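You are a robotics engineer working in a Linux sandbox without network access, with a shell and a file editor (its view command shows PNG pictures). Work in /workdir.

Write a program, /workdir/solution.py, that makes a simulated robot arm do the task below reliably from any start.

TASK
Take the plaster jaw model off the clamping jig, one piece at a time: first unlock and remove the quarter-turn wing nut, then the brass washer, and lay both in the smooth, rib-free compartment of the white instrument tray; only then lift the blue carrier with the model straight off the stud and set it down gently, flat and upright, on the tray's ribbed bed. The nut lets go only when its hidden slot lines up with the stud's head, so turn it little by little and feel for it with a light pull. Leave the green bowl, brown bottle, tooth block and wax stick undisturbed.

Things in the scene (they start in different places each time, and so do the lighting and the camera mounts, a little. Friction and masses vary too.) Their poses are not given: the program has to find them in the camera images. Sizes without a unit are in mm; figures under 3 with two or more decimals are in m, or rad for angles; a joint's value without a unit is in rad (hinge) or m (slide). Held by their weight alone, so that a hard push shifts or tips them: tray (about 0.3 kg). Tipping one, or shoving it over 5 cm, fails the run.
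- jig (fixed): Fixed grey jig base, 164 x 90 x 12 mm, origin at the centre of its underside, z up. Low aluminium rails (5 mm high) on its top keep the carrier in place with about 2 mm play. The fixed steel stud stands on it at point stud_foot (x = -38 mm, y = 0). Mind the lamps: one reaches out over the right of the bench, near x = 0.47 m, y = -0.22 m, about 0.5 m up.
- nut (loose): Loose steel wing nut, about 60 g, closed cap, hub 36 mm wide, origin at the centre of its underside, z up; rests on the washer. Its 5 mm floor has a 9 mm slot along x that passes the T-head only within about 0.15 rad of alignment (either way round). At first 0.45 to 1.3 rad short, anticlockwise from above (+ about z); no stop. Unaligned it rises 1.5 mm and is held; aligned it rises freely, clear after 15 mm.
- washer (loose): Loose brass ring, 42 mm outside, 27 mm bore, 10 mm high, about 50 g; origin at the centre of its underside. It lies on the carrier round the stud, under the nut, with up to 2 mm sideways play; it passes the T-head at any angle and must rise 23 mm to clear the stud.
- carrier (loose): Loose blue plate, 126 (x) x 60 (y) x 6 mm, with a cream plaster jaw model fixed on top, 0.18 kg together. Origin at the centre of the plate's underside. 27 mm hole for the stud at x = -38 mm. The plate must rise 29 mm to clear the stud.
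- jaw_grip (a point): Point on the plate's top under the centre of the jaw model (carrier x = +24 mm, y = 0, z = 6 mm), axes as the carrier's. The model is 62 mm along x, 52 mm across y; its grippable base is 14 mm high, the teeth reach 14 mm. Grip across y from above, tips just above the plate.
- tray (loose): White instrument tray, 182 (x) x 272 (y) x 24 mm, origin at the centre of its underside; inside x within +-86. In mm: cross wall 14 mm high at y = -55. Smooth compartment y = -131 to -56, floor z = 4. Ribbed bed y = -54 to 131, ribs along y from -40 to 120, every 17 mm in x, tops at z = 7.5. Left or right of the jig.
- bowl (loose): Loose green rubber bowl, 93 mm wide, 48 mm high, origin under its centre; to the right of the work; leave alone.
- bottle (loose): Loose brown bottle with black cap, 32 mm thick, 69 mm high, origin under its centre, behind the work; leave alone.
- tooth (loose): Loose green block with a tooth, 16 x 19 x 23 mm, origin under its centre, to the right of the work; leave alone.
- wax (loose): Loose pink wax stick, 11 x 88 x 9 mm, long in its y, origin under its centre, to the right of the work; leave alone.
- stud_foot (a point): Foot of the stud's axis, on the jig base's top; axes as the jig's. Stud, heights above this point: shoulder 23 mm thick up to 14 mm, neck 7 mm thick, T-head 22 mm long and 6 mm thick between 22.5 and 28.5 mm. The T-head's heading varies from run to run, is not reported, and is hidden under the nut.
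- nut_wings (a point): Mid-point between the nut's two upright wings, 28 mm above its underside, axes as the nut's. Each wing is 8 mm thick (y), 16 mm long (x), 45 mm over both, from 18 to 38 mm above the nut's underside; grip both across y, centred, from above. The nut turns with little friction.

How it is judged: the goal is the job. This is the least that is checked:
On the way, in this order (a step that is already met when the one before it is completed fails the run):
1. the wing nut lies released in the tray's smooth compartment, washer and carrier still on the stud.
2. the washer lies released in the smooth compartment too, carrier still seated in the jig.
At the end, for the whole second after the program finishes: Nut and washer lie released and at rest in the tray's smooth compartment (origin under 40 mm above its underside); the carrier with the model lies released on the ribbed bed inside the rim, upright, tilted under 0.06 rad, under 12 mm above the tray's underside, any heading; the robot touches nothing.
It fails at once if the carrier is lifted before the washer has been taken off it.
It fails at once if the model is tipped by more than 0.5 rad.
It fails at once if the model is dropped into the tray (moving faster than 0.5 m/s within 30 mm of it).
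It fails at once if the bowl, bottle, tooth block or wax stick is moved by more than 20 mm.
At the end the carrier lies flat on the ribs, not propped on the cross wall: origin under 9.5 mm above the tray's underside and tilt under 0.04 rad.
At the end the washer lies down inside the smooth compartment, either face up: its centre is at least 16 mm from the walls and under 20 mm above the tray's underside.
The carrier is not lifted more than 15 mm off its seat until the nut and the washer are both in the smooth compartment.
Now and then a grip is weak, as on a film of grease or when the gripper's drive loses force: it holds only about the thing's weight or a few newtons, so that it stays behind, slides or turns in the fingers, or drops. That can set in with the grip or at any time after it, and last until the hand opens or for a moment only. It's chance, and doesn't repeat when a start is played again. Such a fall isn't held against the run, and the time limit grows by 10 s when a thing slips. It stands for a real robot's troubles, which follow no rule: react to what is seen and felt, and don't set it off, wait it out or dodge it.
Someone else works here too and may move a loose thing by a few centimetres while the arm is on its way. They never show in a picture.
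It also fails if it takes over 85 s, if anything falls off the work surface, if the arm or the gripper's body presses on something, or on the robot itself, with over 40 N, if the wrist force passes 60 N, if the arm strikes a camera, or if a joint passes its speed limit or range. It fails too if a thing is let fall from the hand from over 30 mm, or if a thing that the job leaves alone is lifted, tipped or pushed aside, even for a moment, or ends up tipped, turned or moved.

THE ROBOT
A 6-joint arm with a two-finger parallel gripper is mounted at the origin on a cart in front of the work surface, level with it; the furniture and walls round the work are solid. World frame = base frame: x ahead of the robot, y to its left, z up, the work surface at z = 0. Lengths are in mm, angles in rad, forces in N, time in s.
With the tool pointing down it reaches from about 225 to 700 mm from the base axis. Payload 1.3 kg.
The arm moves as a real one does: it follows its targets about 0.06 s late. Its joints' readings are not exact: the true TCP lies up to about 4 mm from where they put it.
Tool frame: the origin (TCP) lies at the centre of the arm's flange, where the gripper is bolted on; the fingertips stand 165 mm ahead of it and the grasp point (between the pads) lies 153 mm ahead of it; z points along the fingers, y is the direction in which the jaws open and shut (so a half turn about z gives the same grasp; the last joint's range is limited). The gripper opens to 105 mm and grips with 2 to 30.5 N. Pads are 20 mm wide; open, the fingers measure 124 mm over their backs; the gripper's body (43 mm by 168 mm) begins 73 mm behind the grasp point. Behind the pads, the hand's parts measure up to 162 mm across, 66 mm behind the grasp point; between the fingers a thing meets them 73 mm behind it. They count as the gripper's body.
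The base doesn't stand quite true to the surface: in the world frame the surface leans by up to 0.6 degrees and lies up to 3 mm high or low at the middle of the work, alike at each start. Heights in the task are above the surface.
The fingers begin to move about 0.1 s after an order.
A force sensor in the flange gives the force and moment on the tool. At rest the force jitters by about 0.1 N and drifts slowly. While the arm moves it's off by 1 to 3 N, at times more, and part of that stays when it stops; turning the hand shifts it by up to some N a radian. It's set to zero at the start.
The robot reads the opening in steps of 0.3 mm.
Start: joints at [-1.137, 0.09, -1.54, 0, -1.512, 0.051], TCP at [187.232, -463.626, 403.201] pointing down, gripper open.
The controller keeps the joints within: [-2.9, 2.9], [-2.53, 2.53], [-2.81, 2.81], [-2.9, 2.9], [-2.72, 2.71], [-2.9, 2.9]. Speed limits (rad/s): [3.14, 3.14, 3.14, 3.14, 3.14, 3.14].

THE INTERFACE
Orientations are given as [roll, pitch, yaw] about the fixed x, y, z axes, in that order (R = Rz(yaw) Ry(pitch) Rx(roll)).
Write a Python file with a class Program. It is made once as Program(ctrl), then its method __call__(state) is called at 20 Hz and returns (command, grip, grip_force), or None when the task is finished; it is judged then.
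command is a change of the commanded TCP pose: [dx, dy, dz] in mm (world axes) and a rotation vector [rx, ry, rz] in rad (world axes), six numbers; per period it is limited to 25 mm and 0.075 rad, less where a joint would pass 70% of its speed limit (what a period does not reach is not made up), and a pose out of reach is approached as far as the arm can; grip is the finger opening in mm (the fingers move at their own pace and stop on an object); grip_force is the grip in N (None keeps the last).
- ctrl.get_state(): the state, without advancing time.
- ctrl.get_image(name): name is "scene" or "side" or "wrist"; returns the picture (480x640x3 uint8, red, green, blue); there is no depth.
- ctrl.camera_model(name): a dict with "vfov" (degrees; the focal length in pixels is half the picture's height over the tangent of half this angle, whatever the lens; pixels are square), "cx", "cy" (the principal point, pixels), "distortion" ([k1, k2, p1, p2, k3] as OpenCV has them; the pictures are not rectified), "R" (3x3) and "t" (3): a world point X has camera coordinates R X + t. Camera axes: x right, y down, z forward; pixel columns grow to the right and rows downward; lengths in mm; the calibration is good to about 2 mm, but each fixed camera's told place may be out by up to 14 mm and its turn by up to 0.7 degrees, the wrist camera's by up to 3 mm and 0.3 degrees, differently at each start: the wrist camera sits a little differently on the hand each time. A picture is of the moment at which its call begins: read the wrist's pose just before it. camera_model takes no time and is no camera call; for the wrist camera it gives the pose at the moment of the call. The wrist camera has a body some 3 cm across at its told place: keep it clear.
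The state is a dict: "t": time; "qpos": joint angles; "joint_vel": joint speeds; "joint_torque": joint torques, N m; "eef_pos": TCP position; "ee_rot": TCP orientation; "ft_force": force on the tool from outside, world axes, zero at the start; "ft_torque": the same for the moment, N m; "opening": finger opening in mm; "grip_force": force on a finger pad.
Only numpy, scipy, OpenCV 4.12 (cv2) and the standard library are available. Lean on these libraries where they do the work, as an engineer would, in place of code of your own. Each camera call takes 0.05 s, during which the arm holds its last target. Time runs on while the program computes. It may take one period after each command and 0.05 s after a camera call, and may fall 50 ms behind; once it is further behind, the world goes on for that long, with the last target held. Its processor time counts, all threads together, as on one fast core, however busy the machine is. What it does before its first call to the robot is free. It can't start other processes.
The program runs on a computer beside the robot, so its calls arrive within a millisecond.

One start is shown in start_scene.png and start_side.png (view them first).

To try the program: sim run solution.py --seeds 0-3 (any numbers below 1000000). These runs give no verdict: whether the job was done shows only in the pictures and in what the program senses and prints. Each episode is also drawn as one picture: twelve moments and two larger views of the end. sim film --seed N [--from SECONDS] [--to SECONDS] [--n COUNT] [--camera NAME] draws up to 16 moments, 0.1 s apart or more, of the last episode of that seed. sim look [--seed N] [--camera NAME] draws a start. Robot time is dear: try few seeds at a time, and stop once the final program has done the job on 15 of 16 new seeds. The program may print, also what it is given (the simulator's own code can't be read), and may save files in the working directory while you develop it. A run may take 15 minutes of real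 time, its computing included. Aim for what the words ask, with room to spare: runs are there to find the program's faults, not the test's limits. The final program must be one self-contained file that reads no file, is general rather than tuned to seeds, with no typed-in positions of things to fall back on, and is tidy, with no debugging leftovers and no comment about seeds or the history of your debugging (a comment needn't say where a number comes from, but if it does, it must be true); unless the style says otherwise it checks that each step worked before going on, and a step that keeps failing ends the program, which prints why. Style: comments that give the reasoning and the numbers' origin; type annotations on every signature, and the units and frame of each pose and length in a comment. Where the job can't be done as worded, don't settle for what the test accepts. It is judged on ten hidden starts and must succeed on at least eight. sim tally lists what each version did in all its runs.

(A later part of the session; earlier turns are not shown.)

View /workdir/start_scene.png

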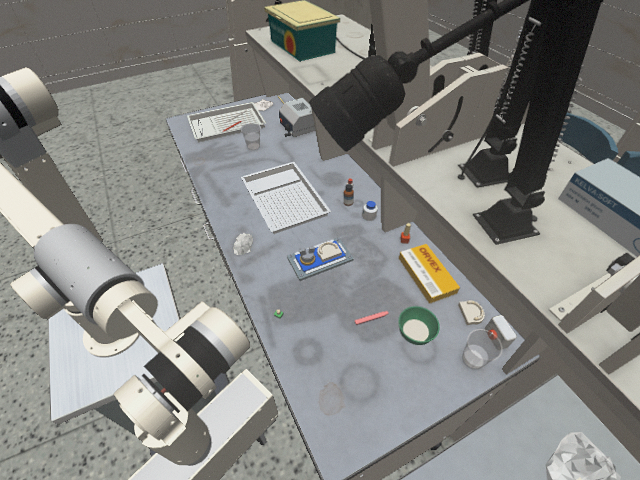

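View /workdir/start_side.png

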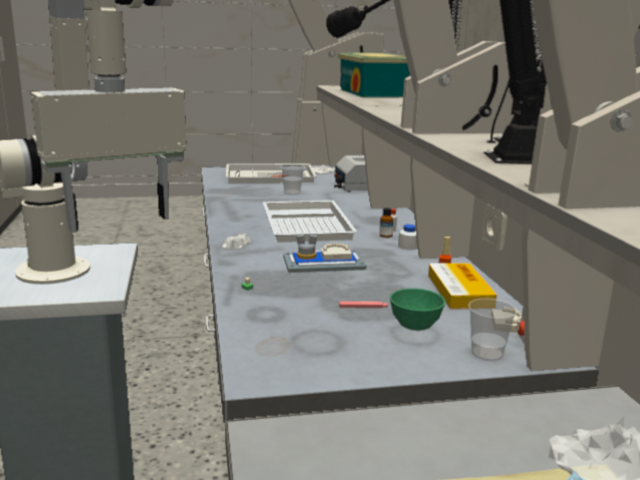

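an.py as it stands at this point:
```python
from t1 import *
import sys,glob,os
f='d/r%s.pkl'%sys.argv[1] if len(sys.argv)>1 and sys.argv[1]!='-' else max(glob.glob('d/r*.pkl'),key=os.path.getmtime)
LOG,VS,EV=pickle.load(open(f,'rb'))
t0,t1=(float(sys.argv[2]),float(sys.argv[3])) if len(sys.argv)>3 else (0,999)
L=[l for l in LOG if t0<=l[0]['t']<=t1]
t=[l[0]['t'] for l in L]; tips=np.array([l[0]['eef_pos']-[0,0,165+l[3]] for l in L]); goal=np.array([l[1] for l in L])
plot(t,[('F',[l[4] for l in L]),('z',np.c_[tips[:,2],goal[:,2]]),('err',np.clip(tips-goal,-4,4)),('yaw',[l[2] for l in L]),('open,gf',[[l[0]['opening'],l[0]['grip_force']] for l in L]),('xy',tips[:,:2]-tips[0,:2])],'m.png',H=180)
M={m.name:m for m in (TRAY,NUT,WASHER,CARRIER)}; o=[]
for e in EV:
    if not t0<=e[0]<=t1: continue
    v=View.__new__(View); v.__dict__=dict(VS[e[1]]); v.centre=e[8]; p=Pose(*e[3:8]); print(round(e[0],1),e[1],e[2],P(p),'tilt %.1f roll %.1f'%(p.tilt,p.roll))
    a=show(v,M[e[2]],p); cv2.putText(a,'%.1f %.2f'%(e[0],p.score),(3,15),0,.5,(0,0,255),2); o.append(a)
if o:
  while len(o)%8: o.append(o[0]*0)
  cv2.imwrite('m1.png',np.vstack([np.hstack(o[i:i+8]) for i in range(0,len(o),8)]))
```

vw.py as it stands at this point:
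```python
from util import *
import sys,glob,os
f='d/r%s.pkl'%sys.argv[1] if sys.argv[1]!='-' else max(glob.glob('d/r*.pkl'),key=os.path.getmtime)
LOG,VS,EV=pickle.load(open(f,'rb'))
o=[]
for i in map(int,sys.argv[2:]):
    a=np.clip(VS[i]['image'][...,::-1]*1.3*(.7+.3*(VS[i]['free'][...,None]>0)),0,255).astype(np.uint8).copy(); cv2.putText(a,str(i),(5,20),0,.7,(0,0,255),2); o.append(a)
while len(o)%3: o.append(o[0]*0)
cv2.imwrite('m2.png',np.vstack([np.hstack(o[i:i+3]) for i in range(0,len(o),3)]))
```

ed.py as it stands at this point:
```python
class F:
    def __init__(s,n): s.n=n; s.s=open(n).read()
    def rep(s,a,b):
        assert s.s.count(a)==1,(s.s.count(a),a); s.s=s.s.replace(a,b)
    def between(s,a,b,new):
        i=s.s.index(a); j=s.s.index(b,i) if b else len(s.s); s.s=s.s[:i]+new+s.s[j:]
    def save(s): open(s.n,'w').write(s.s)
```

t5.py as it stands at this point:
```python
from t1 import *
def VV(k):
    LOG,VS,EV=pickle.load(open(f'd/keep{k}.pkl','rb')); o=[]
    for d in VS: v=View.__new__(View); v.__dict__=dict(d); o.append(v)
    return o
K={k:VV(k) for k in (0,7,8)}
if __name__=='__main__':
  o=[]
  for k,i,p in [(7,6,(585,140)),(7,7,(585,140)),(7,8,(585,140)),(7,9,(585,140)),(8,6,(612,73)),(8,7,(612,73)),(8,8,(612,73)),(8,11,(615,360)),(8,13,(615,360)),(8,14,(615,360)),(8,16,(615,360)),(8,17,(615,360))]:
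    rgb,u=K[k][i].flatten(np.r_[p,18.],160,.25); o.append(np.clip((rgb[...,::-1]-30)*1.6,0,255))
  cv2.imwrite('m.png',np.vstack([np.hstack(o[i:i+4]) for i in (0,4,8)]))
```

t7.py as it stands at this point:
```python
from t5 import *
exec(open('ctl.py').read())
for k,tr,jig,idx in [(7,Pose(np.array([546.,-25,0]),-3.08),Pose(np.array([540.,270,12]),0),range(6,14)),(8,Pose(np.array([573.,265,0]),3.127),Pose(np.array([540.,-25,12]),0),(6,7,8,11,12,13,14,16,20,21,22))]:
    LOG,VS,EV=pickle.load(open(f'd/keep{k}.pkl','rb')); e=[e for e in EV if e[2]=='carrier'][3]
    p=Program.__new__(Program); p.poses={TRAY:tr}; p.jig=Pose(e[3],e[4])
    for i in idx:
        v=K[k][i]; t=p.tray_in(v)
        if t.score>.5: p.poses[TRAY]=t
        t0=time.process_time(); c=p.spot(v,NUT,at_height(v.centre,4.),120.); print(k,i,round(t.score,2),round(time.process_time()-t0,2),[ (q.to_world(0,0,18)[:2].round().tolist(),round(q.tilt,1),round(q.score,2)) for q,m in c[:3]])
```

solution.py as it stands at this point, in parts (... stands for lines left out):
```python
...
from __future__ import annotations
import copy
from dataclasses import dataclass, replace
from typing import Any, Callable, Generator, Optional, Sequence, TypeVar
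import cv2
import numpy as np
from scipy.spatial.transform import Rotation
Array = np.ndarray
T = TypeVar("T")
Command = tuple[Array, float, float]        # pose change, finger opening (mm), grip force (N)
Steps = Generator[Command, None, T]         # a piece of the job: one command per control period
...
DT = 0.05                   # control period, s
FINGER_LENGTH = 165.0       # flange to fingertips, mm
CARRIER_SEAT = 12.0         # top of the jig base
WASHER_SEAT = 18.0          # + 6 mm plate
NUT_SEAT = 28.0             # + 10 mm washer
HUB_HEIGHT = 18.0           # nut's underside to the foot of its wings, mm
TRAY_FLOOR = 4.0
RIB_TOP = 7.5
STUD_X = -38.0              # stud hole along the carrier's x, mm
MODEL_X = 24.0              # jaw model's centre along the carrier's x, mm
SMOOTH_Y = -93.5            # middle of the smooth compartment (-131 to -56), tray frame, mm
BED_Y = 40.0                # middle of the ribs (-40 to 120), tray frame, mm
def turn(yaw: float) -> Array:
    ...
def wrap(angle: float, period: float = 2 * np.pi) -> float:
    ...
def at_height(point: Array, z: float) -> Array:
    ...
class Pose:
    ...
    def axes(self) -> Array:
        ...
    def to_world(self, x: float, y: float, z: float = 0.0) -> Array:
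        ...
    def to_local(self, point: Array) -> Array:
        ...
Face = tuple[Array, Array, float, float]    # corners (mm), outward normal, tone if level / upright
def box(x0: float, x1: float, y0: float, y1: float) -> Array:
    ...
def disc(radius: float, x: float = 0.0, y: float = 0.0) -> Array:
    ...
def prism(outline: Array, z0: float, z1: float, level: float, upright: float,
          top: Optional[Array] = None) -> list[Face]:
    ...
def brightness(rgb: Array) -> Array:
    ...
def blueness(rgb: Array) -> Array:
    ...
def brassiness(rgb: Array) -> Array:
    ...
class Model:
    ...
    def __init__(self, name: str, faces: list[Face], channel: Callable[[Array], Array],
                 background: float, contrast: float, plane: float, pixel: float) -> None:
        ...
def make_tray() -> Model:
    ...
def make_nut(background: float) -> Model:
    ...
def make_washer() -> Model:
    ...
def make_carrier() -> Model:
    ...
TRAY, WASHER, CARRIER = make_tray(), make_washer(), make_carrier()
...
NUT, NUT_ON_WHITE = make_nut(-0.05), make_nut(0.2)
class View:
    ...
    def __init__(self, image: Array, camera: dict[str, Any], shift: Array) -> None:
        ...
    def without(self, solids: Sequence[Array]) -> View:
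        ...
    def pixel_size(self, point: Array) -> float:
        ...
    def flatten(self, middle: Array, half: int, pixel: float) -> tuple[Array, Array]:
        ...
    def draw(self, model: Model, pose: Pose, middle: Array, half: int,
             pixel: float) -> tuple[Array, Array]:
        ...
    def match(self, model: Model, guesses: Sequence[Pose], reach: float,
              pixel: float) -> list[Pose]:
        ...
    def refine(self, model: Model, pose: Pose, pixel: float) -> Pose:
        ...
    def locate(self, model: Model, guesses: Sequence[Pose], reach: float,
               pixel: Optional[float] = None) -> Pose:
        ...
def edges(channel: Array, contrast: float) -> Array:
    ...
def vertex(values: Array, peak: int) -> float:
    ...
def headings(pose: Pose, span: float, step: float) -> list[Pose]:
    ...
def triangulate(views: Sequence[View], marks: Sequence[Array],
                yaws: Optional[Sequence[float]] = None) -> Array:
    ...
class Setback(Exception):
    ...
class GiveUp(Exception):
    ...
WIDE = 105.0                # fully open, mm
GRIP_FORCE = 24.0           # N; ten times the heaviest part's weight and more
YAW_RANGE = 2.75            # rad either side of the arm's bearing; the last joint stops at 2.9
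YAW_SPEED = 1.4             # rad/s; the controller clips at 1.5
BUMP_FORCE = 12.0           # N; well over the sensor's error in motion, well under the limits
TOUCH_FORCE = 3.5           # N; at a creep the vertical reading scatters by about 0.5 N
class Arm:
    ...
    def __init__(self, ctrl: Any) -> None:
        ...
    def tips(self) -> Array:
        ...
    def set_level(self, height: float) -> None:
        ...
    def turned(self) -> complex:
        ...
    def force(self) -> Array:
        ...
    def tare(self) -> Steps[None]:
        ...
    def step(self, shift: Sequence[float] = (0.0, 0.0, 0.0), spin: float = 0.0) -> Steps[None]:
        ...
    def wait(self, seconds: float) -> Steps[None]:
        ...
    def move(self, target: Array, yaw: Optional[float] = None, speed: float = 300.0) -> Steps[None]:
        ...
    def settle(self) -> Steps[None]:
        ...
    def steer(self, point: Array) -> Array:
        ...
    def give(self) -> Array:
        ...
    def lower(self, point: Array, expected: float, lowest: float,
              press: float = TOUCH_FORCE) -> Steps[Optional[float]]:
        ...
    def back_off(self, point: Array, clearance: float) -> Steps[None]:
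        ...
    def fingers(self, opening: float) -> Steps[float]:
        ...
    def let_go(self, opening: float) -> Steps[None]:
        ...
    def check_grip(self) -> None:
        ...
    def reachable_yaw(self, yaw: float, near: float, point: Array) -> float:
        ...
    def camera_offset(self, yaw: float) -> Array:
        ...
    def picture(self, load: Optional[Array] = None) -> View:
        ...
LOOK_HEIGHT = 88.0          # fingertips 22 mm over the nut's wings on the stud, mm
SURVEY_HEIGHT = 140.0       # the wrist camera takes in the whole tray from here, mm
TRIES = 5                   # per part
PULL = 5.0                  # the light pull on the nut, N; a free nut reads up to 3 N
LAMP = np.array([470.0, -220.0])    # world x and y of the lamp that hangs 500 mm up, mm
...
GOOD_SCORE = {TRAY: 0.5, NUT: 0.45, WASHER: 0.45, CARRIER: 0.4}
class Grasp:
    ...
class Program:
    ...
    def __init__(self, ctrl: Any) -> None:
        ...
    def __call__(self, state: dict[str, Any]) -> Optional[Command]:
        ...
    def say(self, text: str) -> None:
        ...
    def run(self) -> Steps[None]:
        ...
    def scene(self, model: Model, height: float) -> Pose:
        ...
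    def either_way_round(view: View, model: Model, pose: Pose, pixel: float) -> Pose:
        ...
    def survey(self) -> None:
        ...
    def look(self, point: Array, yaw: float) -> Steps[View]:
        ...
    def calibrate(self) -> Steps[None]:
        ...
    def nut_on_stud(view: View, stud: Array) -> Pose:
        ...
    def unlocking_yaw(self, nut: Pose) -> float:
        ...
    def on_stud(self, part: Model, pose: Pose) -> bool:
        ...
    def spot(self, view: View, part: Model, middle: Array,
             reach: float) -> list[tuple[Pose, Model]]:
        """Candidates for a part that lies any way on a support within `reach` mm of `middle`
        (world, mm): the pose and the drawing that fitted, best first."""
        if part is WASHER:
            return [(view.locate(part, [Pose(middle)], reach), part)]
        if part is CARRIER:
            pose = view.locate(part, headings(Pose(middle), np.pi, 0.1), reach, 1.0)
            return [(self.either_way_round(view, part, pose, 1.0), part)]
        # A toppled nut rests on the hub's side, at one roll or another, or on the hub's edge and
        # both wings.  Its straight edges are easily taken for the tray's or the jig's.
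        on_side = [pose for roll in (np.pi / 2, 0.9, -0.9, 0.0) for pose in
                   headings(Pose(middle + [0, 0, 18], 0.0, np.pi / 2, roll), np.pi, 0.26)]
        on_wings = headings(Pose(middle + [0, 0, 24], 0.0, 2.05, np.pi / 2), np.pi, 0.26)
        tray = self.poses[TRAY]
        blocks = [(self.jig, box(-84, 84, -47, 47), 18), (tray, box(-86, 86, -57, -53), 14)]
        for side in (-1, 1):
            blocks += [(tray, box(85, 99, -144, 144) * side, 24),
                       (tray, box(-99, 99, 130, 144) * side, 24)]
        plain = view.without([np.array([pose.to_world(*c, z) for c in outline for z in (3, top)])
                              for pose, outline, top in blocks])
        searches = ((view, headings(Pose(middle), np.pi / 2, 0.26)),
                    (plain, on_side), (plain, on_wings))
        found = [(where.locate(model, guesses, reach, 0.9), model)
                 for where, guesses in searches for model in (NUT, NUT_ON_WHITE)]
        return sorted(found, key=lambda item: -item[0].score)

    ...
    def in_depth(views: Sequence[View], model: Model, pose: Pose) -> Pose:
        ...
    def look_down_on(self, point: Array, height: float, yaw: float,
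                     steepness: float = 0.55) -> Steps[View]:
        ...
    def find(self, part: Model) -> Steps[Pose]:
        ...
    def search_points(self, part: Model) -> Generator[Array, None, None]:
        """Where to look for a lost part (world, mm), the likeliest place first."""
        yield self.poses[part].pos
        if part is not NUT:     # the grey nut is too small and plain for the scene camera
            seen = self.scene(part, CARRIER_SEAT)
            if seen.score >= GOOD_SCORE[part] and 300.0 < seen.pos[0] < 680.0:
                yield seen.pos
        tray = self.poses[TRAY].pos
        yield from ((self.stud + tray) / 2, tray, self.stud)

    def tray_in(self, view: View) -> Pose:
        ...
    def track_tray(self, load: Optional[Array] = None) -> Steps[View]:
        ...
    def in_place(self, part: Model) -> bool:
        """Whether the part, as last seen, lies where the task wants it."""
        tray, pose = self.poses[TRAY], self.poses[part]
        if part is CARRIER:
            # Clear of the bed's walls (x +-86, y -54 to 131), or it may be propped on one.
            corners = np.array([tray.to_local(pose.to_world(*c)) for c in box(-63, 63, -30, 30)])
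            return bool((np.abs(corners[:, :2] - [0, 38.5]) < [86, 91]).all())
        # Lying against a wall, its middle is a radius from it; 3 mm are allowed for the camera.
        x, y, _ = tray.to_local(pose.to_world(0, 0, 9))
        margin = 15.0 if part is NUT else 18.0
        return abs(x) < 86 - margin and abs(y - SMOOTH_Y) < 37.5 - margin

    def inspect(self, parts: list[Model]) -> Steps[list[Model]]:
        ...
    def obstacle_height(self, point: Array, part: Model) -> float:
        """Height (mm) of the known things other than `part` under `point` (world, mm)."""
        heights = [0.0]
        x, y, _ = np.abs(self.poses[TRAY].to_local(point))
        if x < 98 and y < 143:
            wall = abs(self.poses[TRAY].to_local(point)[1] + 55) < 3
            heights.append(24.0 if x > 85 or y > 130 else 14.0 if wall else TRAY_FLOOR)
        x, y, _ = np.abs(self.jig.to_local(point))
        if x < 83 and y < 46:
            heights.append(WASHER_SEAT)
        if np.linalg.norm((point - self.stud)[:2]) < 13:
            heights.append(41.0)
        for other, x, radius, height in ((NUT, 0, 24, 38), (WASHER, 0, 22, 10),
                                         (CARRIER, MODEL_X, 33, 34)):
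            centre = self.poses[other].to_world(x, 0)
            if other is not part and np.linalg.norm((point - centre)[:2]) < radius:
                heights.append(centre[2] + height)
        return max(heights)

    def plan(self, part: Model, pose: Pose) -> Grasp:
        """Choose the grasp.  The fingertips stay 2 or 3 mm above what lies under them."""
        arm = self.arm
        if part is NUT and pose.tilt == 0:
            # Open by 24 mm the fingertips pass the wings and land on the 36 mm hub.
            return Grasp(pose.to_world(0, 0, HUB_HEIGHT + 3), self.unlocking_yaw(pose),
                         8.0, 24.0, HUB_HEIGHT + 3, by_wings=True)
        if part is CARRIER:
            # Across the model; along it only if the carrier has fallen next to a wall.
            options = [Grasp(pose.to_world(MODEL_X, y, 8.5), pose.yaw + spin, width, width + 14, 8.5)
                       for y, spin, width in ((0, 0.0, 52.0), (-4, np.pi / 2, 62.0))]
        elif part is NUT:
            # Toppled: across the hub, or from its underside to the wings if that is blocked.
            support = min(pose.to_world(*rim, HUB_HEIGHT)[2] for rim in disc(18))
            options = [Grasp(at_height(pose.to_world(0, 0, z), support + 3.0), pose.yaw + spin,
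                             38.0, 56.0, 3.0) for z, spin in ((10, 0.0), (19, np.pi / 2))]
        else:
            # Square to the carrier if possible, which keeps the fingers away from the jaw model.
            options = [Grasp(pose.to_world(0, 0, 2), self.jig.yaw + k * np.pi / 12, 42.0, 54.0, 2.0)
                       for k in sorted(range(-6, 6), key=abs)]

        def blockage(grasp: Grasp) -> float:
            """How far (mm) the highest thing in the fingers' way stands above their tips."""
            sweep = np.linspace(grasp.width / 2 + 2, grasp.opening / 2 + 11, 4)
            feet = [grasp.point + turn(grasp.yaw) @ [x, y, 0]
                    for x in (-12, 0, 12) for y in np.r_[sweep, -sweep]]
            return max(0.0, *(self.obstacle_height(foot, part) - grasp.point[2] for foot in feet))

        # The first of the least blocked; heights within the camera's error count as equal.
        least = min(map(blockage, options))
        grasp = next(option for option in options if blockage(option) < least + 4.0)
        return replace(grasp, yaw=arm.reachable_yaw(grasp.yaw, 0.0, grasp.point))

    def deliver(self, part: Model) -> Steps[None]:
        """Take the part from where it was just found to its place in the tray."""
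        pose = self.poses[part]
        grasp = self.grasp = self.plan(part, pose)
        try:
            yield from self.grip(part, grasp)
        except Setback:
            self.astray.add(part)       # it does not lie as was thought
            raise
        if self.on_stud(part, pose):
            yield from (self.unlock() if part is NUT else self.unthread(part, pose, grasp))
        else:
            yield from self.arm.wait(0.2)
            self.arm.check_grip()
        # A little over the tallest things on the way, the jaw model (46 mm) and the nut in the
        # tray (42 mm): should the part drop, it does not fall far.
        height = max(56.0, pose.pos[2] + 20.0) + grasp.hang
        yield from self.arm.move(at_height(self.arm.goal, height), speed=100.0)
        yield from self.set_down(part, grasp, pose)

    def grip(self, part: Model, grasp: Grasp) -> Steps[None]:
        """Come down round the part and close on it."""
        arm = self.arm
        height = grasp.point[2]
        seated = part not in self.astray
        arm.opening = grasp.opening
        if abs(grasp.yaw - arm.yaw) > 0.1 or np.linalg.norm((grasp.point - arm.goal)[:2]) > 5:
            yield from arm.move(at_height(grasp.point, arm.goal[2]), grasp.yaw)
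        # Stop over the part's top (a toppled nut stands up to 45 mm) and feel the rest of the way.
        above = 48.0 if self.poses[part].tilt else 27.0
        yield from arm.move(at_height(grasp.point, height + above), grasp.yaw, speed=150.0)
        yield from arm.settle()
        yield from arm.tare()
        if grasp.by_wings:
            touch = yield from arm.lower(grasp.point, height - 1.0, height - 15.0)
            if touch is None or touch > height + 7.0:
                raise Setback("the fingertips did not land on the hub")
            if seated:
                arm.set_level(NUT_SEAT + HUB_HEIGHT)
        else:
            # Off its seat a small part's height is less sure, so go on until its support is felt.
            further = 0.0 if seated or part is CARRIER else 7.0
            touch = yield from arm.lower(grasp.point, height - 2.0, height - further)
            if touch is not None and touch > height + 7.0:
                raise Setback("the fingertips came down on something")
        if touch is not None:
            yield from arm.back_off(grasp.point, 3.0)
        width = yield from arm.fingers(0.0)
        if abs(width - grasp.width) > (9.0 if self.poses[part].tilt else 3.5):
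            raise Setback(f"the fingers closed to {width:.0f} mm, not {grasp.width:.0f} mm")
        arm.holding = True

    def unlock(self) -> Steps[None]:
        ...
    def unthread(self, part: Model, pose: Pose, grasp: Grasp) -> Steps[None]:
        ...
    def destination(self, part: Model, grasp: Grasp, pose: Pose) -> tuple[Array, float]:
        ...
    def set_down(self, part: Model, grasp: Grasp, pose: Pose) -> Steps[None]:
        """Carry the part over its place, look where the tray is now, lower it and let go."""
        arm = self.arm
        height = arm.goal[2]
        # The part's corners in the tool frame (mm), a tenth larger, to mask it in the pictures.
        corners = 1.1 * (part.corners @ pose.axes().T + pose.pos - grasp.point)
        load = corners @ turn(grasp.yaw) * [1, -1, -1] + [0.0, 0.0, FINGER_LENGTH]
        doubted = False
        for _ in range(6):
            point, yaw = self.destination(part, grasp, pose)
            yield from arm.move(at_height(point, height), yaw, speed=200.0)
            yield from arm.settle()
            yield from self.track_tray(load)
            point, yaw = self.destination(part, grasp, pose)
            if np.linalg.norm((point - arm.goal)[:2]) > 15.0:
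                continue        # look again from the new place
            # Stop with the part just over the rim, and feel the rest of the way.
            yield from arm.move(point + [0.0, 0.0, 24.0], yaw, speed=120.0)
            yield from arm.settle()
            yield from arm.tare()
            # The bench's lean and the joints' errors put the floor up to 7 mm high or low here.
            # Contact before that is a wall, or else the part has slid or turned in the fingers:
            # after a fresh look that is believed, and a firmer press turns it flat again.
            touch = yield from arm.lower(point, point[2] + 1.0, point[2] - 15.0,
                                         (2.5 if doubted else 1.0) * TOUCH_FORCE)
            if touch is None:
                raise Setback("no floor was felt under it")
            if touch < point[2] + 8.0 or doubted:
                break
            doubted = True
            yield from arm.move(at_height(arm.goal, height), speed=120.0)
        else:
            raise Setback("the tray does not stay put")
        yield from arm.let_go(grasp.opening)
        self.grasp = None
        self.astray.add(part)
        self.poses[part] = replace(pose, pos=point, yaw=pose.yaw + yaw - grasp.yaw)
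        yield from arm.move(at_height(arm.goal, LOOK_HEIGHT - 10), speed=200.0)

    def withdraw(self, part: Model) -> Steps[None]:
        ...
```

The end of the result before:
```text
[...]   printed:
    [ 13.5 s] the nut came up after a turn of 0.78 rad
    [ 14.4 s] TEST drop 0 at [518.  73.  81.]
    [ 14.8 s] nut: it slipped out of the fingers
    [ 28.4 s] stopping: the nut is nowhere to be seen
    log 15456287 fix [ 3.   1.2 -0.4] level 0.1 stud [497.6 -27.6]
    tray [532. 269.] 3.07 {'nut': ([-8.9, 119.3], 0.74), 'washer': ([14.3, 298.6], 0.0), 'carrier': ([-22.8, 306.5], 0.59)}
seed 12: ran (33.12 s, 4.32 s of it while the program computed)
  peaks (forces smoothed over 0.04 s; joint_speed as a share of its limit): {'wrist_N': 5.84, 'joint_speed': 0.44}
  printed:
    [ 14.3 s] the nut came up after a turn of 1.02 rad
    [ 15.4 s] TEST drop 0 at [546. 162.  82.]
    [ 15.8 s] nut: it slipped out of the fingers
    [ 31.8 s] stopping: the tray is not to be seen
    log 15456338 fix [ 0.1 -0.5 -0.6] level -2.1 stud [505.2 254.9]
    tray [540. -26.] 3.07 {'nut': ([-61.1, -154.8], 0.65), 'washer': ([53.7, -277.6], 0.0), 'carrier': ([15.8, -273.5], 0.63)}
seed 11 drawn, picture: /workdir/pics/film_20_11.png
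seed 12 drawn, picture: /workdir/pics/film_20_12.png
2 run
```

```bash
cd /workdir; for r in 15391581 15456287 15456338; do cp d/r$r.pkl d/keep$r.pkl; echo $r; python3 an.py $r 15 45 | awk '$(NF-4)>.5 || $3=="tray"' | awk '{k=$2 $3 $(NF-2) $NF; if(!(k in s)){s[k]=1;print}}'; done; python3 vw.py 15391581 8 -7 -4 -3 -2 -1; cp m2.png m3.png;  python3 vw.py 15456287 6 8 10; cp m2.png m4.png; python3 vw.py 15456338 8 -3 -1;  python3 -c "
import cv2,numpy as np
cv2.imwrite('m2.png',np.vstack([cv2.imread(f'm{i}.png') for i in (3,4,2)]))"
```

View /workdir/m2.png

```text
15391581
16.5 6 tray [571.028 264.663   0.   ] yaw 3.124 s 0.81 tilt 0.0 roll 0.0
16.5 6 nut [592.195 112.354  28.   ] yaw -0.222 s 0.63 tilt 2.0 roll 1.6
18.2 8 nut [593.205 112.431  28.   ] yaw -0.215 s 0.63 tilt 2.0 roll 1.6
18.2 10 nut [594.883 112.042  28.   ] yaw -0.213 s 0.66 tilt 2.0 roll 1.6
18.2 7 nut [593.133 112.158  28.   ] yaw -0.218 s 0.60 tilt 2.0 roll 1.6
18.2 9 nut [594.907 111.72   28.   ] yaw -0.199 s 0.55 tilt 2.0 roll 1.6
26.1 11 tray [491.789 192.808   0.   ] yaw 3.438 s 0.04 tilt 0.0 roll 0.0
27.9 12 tray [604.26  184.271   0.   ] yaw 3.336 s 0.08 tilt 0.0 roll 0.0
27.9 12 nut [603.363 213.34   28.   ] yaw -1.722 s 0.73 tilt 2.0 roll 1.6
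29.8 14 nut [605.682 215.556  28.   ] yaw -1.692 s 0.69 tilt 2.0 roll 1.6
29.8 15 nut [603.112 211.331   4.   ] yaw -0.584 s 0.53 tilt 0.0 roll 0.0
29.8 16 nut [607.047 214.469  28.   ] yaw -1.686 s 0.76 tilt 2.0 roll 1.6
29.8 13 nut [605.635 215.656  28.   ] yaw -1.702 s 0.70 tilt 2.0 roll 1.6
29.8 15 nut [607.01  214.588  28.   ] yaw -1.692 s 0.78 tilt 2.0 roll 1.6
39.8 17 tray [497.501 247.352   0.   ] yaw 2.776 s 0.05 tilt 0.0 roll 0.0
40.6 18 tray [504.115 279.301   0.   ] yaw 2.797 s 0.04 tilt 0.0 roll 0.0
15456287
15.9 6 tray [533.044 266.737   0.   ] yaw 3.082 s 0.60 tilt 0.0 roll 0.0
19.9 11 tray [532.799 267.307   0.   ] yaw 3.078 s 0.60 tilt 0.0 roll 0.0
24.2 16 tray [534.267 268.157   0.   ] yaw 3.084 s 0.71 tilt 0.0 roll 0.0
26.2 17 tray [532.131 269.414   0.   ] yaw 3.074 s 0.63 tilt 0.0 roll 0.0
15456338
17.1 6 tray [540.029 -26.136   0.   ] yaw 3.076 s 0.84 tilt 0.0 roll 0.0
21.1 11 tray [539.943 -25.725   0.   ] yaw 3.074 s 0.85 tilt 0.0 roll 0.0
21.1 11 nut [609.415 125.164  28.   ] yaw 0.046 s 0.52 tilt 2.0 roll 1.6
23.0 13 nut [611.407 124.575  28.   ] yaw 0.048 s 0.60 tilt 2.0 roll 1.6
23.0 15 nut [613.131 124.756  28.   ] yaw 0.035 s 0.67 tilt 2.0 roll 1.6
23.0 12 nut [611.343 124.981  28.   ] yaw 0.032 s 0.61 tilt 2.0 roll 1.6
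23.0 14 nut [612.942 125.193  28.   ] yaw 0.041 s 0.70 tilt 2.0 roll 1.6
30.2 16 tray [466.807 -60.973   0.   ] yaw 3.135 s 0.25 tilt 0.0 roll 0.0
31.2 17 tray [473.222 -92.855   0.   ] yaw 3.373 s 0.23 tilt 0.0 roll 0.0
```

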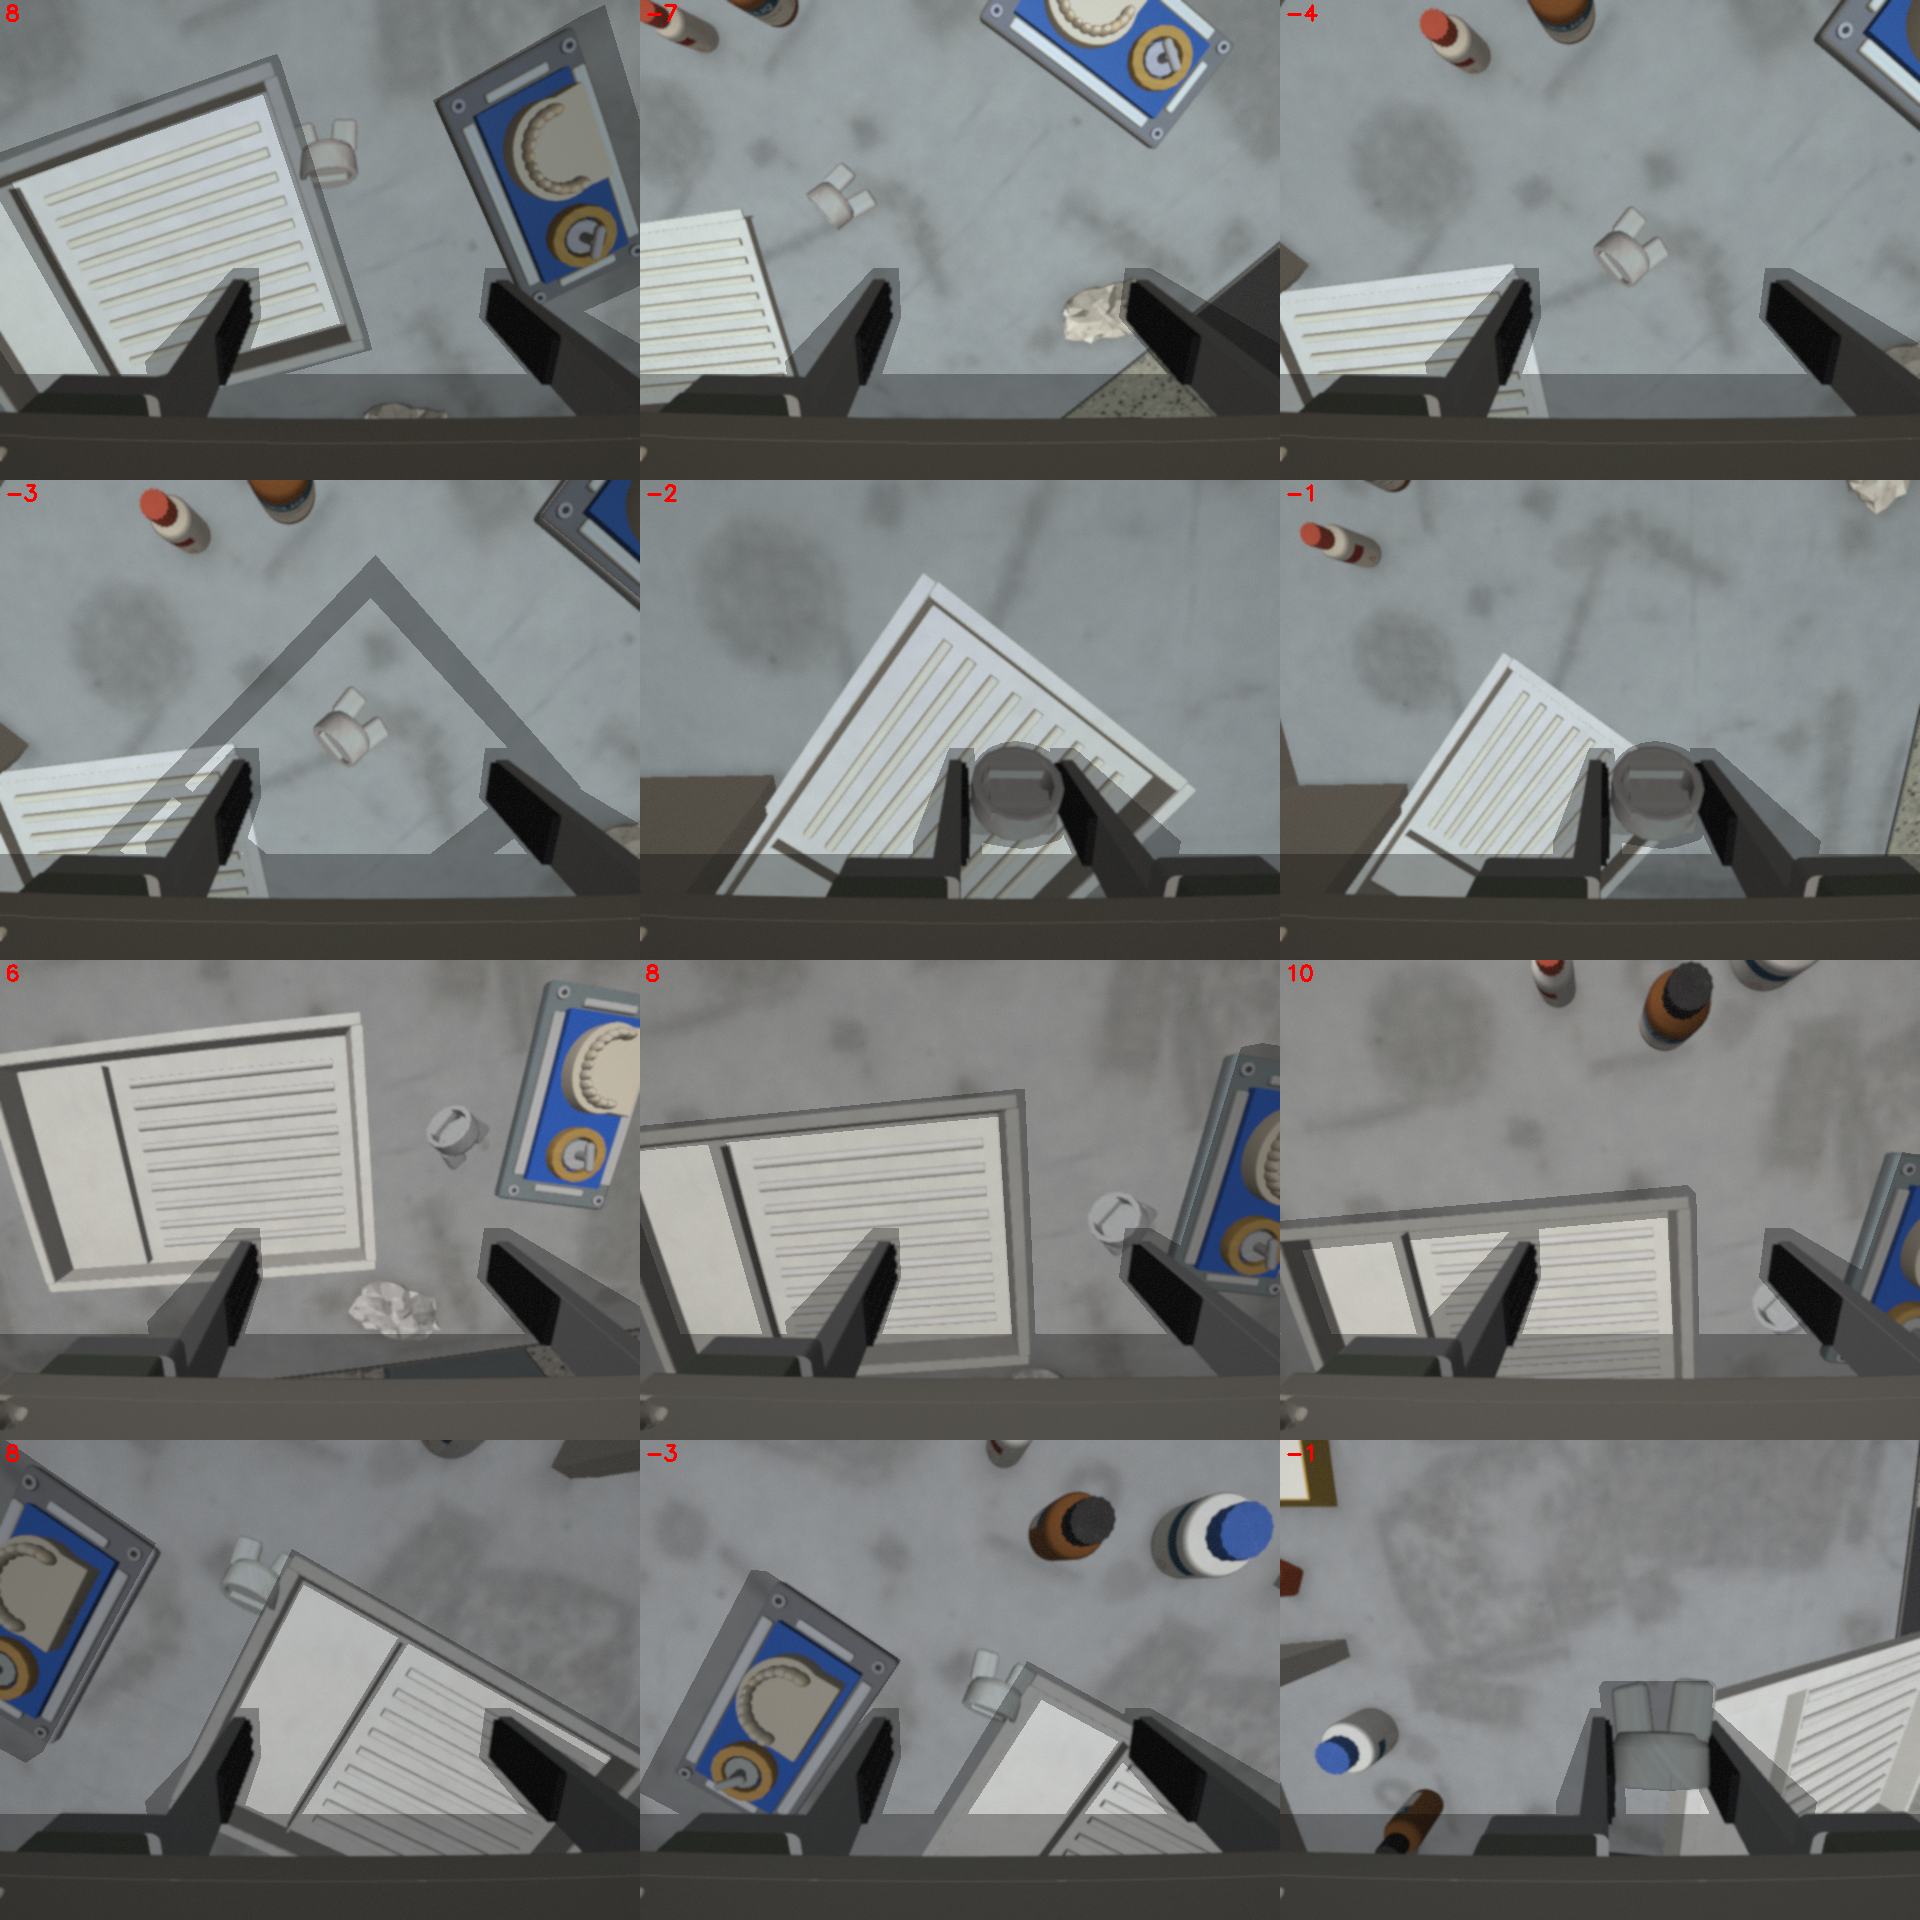

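```bash
cd /workdir; python3 - <<'E'
from ed import F
f=F('ctl.py')
f.rep('''        # A toppled nut rests on the hub's side, at one roll or another, or on the hub's edge and
        # both wings.  Its straight edges are easily taken for the tray's or the jig's.''','''        # A toppled nut rests on the hub's side, at one roll or another, on the hub's edge and both
        # wings, or upside down.  Its straight edges are easily taken for the tray's or the jig's.''')
f.rep('''        tray = self.poses[TRAY]
        blocks''','''        inverted = headings(Pose(middle + [0, 0, 38], 0.0, np.pi, np.pi / 2), np.pi / 2, 0.26)
        tray = self.poses[TRAY]
        blocks''')
f.rep("(plain, on_side), (plain, on_wings))","(plain, on_side), (plain, on_wings), (plain, inverted))")
f.rep('''        # Lying against a wall''','''        if pose.tilt == np.pi:      # standing on its wings is not lying down
            return False
        # Lying against a wall''')
f.rep("if x < 98 and y < 143:","if x < 96 and y < 141:")
f.between("        if part is CARRIER:\n            # Across the model","        def blockage",'''        tray_axes = [self.poses[TRAY].yaw, self.poses[TRAY].yaw + np.pi / 2]
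        if part is CARRIER:
            # Across the model; along it only if the carrier has fallen next to a wall.
            options = [Grasp(pose.to_world(MODEL_X, y, 8.5), pose.yaw + spin, width, width + 14, 8.5)
                       for y, spin, width in ((0, 0.0, 52.0), (-4, np.pi / 2, 62.0))]
        elif part is NUT:
            # Toppled: across the hub, else from underside to wings, else along a wall.
            options = [self.round_nut(pose, yaw, shift) for shift in (0.0, -4.0, 4.0)
                       for yaw in [pose.yaw, pose.yaw + np.pi / 2] + tray_axes]
        else:
            # Square to the carrier if possible, which keeps the fingers away from the jaw model.
            yaws = [self.jig.yaw + k * np.pi / 12 for k in sorted(range(-6, 6), key=abs)]
            options = [Grasp(pose.to_world(0, 0, 2), yaw, 42.0, 54.0, 2.0)
                       for yaw in yaws + tray_axes]

''')
f.rep("for x in (-12, 0, 12) for y in np.r_","for x in (-11, 0, 11) for y in np.r_")
f.rep('''        return replace(grasp, yaw=arm.reachable_yaw(grasp.yaw, 0.0, grasp.point))
''','''        if least > 6.0:
            # Closing over the tray's wall would take the tray along, so grip above it.
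            if part is not NUT:
                raise GiveUp(f"there is no room for the fingers beside the {part.name}")
            grasp = replace(grasp, point=grasp.point + [0, 0, least + 2], hang=grasp.hang + least + 2)
        return replace(grasp, yaw=arm.reachable_yaw(grasp.yaw, 0.0, grasp.point))

    @staticmethod
    def round_nut(pose: Pose, yaw: float, shift: float) -> Grasp:
        """A grasp round all of a toppled nut at `yaw` (rad), `shift` mm along the pads."""
        corners = (NUT.corners @ pose.axes().T + pose.pos) @ turn(yaw)
        low, high = corners.min(axis=0), corners.max(axis=0)
        hub = pose.to_world(0, 0, 11) @ turn(yaw)
        point = turn(yaw) @ [hub[0] + shift, (low[1] + high[1]) / 2, low[2] + 3.0]
        return Grasp(point, yaw, high[1] - low[1] - 3.0, high[1] - low[1] + 12.0, 3.0)
''')
f.rep("(9.0 if self.poses[part].tilt else 3.5)","(12.0 if self.poses[part].tilt else 3.5)")
f.rep('''        grasp = self.grasp = self.plan(part, pose)
''','''        if pose.tilt == np.pi:
            yield from self.lay_over(pose)
            raise Setback("it stood on its wings and has been laid over")
        grasp = self.grasp = self.plan(part, pose)
''')
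f.rep('''    def grip(self''','''    def lay_over(self, pose: Pose) -> Steps[None]:
        """Tip a nut that stands on its wings by pushing its hub, towards the lower side."""
        arm = self.arm
        push = min((turn(pose.yaw) @ [side, 0.0, 0.0] for side in (-1, 1)),
                   key=lambda way: max(self.obstacle_height(pose.pos + k * way, NUT)
                                       for k in (15, 25, 35)))
        yaw = arm.reachable_yaw(pose.yaw + np.pi / 2, arm.yaw, pose.pos)
        arm.opening = WIDE
        # The finger starts 8 mm short of the hub, 8 mm down its side, and pushes it 15 mm.
        start = pose.pos + push * (WIDE / 2 - 26.0) - [0.0, 0.0, 8.0]
        yield from arm.move(at_height(start, arm.goal[2]), yaw)
        yield from arm.move(start, speed=80.0)
        yield from arm.move(start + 23.0 * push, speed=40.0)

    def grip(self''')
f.rep("yaw, speed=200.0)\n            yield from arm.settle()\n            yield from self.track","yaw, speed=CARRY_SPEED)\n            yield from arm.settle()\n            yield from self.track")
f.rep("TRIES = 5 ","CARRY_SPEED = 160.0         # mm/s; slow enough for a dropped part not to tumble far\nTRIES = 5 ")
f.save()
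E
cat > t8.py <<'E'
from t5 import *
exec(open('ctl.py').read())
class A:
    def reachable_yaw(s,y,n,p): return y
for k,idx in [(15456287,(6,8,11)),('8b',(6,7,9)),(15391581,(7,9)),(15456338,(12,14)),(7,(12,13))]:
    LOG,VS,EV=pickle.load(open(f'd/keep{k}.pkl','rb')); e=[e for e in EV if e[2]=='carrier'][3]; t=[e for e in EV if e[2]=='tray'][0]; VW=VV(k)
    p=Program.__new__(Program); p.arm=A(); p.jig=Pose(e[3],e[4]); p.stud=p.jig.to_world(-38,0);p.poses={TRAY:Pose(t[3],t[4]),NUT:p.jig,WASHER:Pose(p.stud),CARRIER:p.jig}
    for i in idx:
        v=VW[i]; t=p.tray_in(v)
        if t.score>.5: p.poses[TRAY]=t
        t0=time.process_time(); c=p.spot(v,NUT,at_height(v.centre,2.),120.); print(k,i,round(t.score,2),round(time.process_time()-t0,2),[ (q.to_world(0,0,18)[:2].round().tolist(),round(q.tilt,1),round(q.roll,1),round(q.score,2)) for q,m in c[:3]])
        q=c[0][0]; g=p.plan(NUT,q); print('     ',round(q.yaw,2),p.poses[TRAY].to_local(q.to_world(0,0,11)),g)
E
python3 t8.py
```

```text
15456287 6 0.6 0.55 [([557.0, 148.0], 1.6, 1.6, 0.49), ([575.0, 165.0], 1.6, 0.0, 0.39), ([535.0, 61.0], 2.0, 1.6, 0.37)]
      -1.63 [-31.469 110.067  20.   ] Grasp(point=array([557.877, 154.986,   5.7  ]), yaw=-1.6275963740093966, width=np.float64(39.0), opening=np.float64(54.0), hang=3.0, by_wings=False)
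15456287 8 0.38 0.58 [([563.0, 166.0], 1.6, 0.0, 0.36), ([522.0, 55.0], 0.0, 0.0, 0.32), ([518.0, 53.0], 1.6, -0.9, 0.26)]
      1.51 [-35.492 105.354  20.   ] Grasp(point=array([562.175, 159.45 ,   2.   ]), yaw=1.510985623444237, width=np.float64(31.600000000000023), opening=np.float64(46.60000000000002), hang=3.0, by_wings=False)
15456287 11 0.6 0.56 [([522.0, 55.0], 1.6, -0.9, 0.41), ([572.0, 145.0], 1.6, 0.9, 0.4), ([534.0, 61.0], 2.0, 1.6, 0.33)]
      -2.35 [ -6.821 207.248  20.   ] Grasp(point=array([526.529,  60.041,   5.716]), yaw=-2.354759028943564, width=np.float64(32.01320409647457), opening=np.float64(47.01320409647457), hang=3.0, by_wings=False)
8b 6 0.83 0.54 [([583.0, 79.0], 1.6, 0.0, 0.62), ([583.0, 116.0], 3.1, 1.6, 0.58), ([564.0, 85.0], 2.0, 1.6, 0.45)]
      -0.37 [ -8.278 183.516  20.   ] Grasp(point=array([576.03 ,  81.281,   2.   ]), yaw=-0.36802721649143244, width=np.float64(31.600000000000023), opening=np.float64(46.60000000000002), hang=3.0, by_wings=False)
8b 7 0.82 0.57 [([583.0, 78.0], 1.6, 0.0, 0.69), ([588.0, 112.0], 3.1, 1.6, 0.59), ([584.0, 78.0], 1.6, 0.0, 0.57)]
      -0.38 [ -8.447 184.441  20.   ] Grasp(point=array([576.398,  81.013,   2.   ]), yaw=-0.3759455775819022, width=np.float64(31.60000000000008), opening=np.float64(46.60000000000008), hang=3.0, by_wings=False)
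8b 9 0.77 0.62 [([734.0, 127.0], 2.0, 1.6, 0.49), ([740.0, 132.0], 0.0, 0.0, 0.47), ([734.0, 127.0], 2.0, 1.6, 0.46)]
      0.46 [-159.569  138.156   20.928] Grasp(point=array([728.253, 124.102,   6.594]), yaw=0.4565182913646834, width=np.float64(39.0), opening=np.float64(54.0), hang=3.0, by_wings=False)
15391581 7 0.79 0.62 [([609.0, 109.0], 2.0, 1.6, 0.63), ([601.0, 110.0], 0.0, 0.0, 0.42), ([657.0, 150.0], 0.0, 0.0, 0.41)]
      -0.22 [-34.236 154.074  20.928] Grasp(point=array([607.105, 110.179,   6.594]), yaw=4.691603789986755, width=np.float64(42.08581554406646), opening=np.float64(57.08581554406646), hang=3.0, by_wings=False)
15391581 9 0.67 0.59 [([732.0, 128.0], 3.1, 1.6, 0.48), ([741.0, 126.0], 2.0, 1.6, 0.38), ([591.0, 112.0], 1.6, 0.0, 0.38)]
      -1.07 [-162.987  134.198   29.   ] Grasp(point=array([732.19 , 127.846,   6.   ]), yaw=-1.0671410714978677, width=np.float64(38.999999999999886), opening=np.float64(53.999999999999886), hang=3.0, by_wings=False)
15456338 12 0.87 0.59 [([627.0, 125.0], 2.0, 1.6, 0.6), ([716.0, 145.0], 1.6, 0.0, 0.43), ([620.0, 125.0], 0.0, 0.0, 0.41)]
      0.04 [ -70.306 -156.697   20.928] Grasp(point=array([624.157, 125.188,   6.594]), yaw=1.6136112973365433, width=np.float64(38.74724812720376), opening=np.float64(53.74724812720376), hang=3.0, by_wings=False)
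15456338 14 0.4 0.64 [([629.0, 125.0], 1.6, 0.0, 0.42), ([728.0, 131.0], 3.1, 1.6, 0.42), ([747.0, 192.0], 1.6, 0.0, 0.4)]
      0.0 [ -71.129 -156.331   20.   ] Grasp(point=array([629.321, 124.649,   2.   ]), yaw=1.5727921585503755, width=np.float64(34.000000000000114), opening=np.float64(49.000000000000114), hang=3.0, by_wings=False)
7 12 0.59 0.67 [([601.0, 127.0], 1.6, -0.9, 0.55), ([597.0, 129.0], 2.0, 1.6, 0.53), ([599.0, 127.0], 1.6, -0.9, 0.49)]
      -0.33 [ -48.802 -154.739   20.   ] Grasp(point=array([594.21 , 126.897,   5.716]), yaw=-3.0640261231655805, width=np.float64(42.860423630338616), opening=np.float64(57.860423630338616), hang=3.0, by_wings=False)
7 13 0.66 0.62 [([601.0, 129.0], 1.6, 0.9, 0.72), ([601.0, 129.0], 1.6, 1.6, 0.65), ([598.0, 129.0], 2.0, 1.6, 0.49)]
      -0.19 [ -50.177 -154.611   20.   ] Grasp(point=array([600.967, 131.189,   5.716]), yaw=-1.4912755678469818, width=np.float64(41.55701573333545), opening=np.float64(56.55701573333545), hang=3.0, by_wings=False)
```

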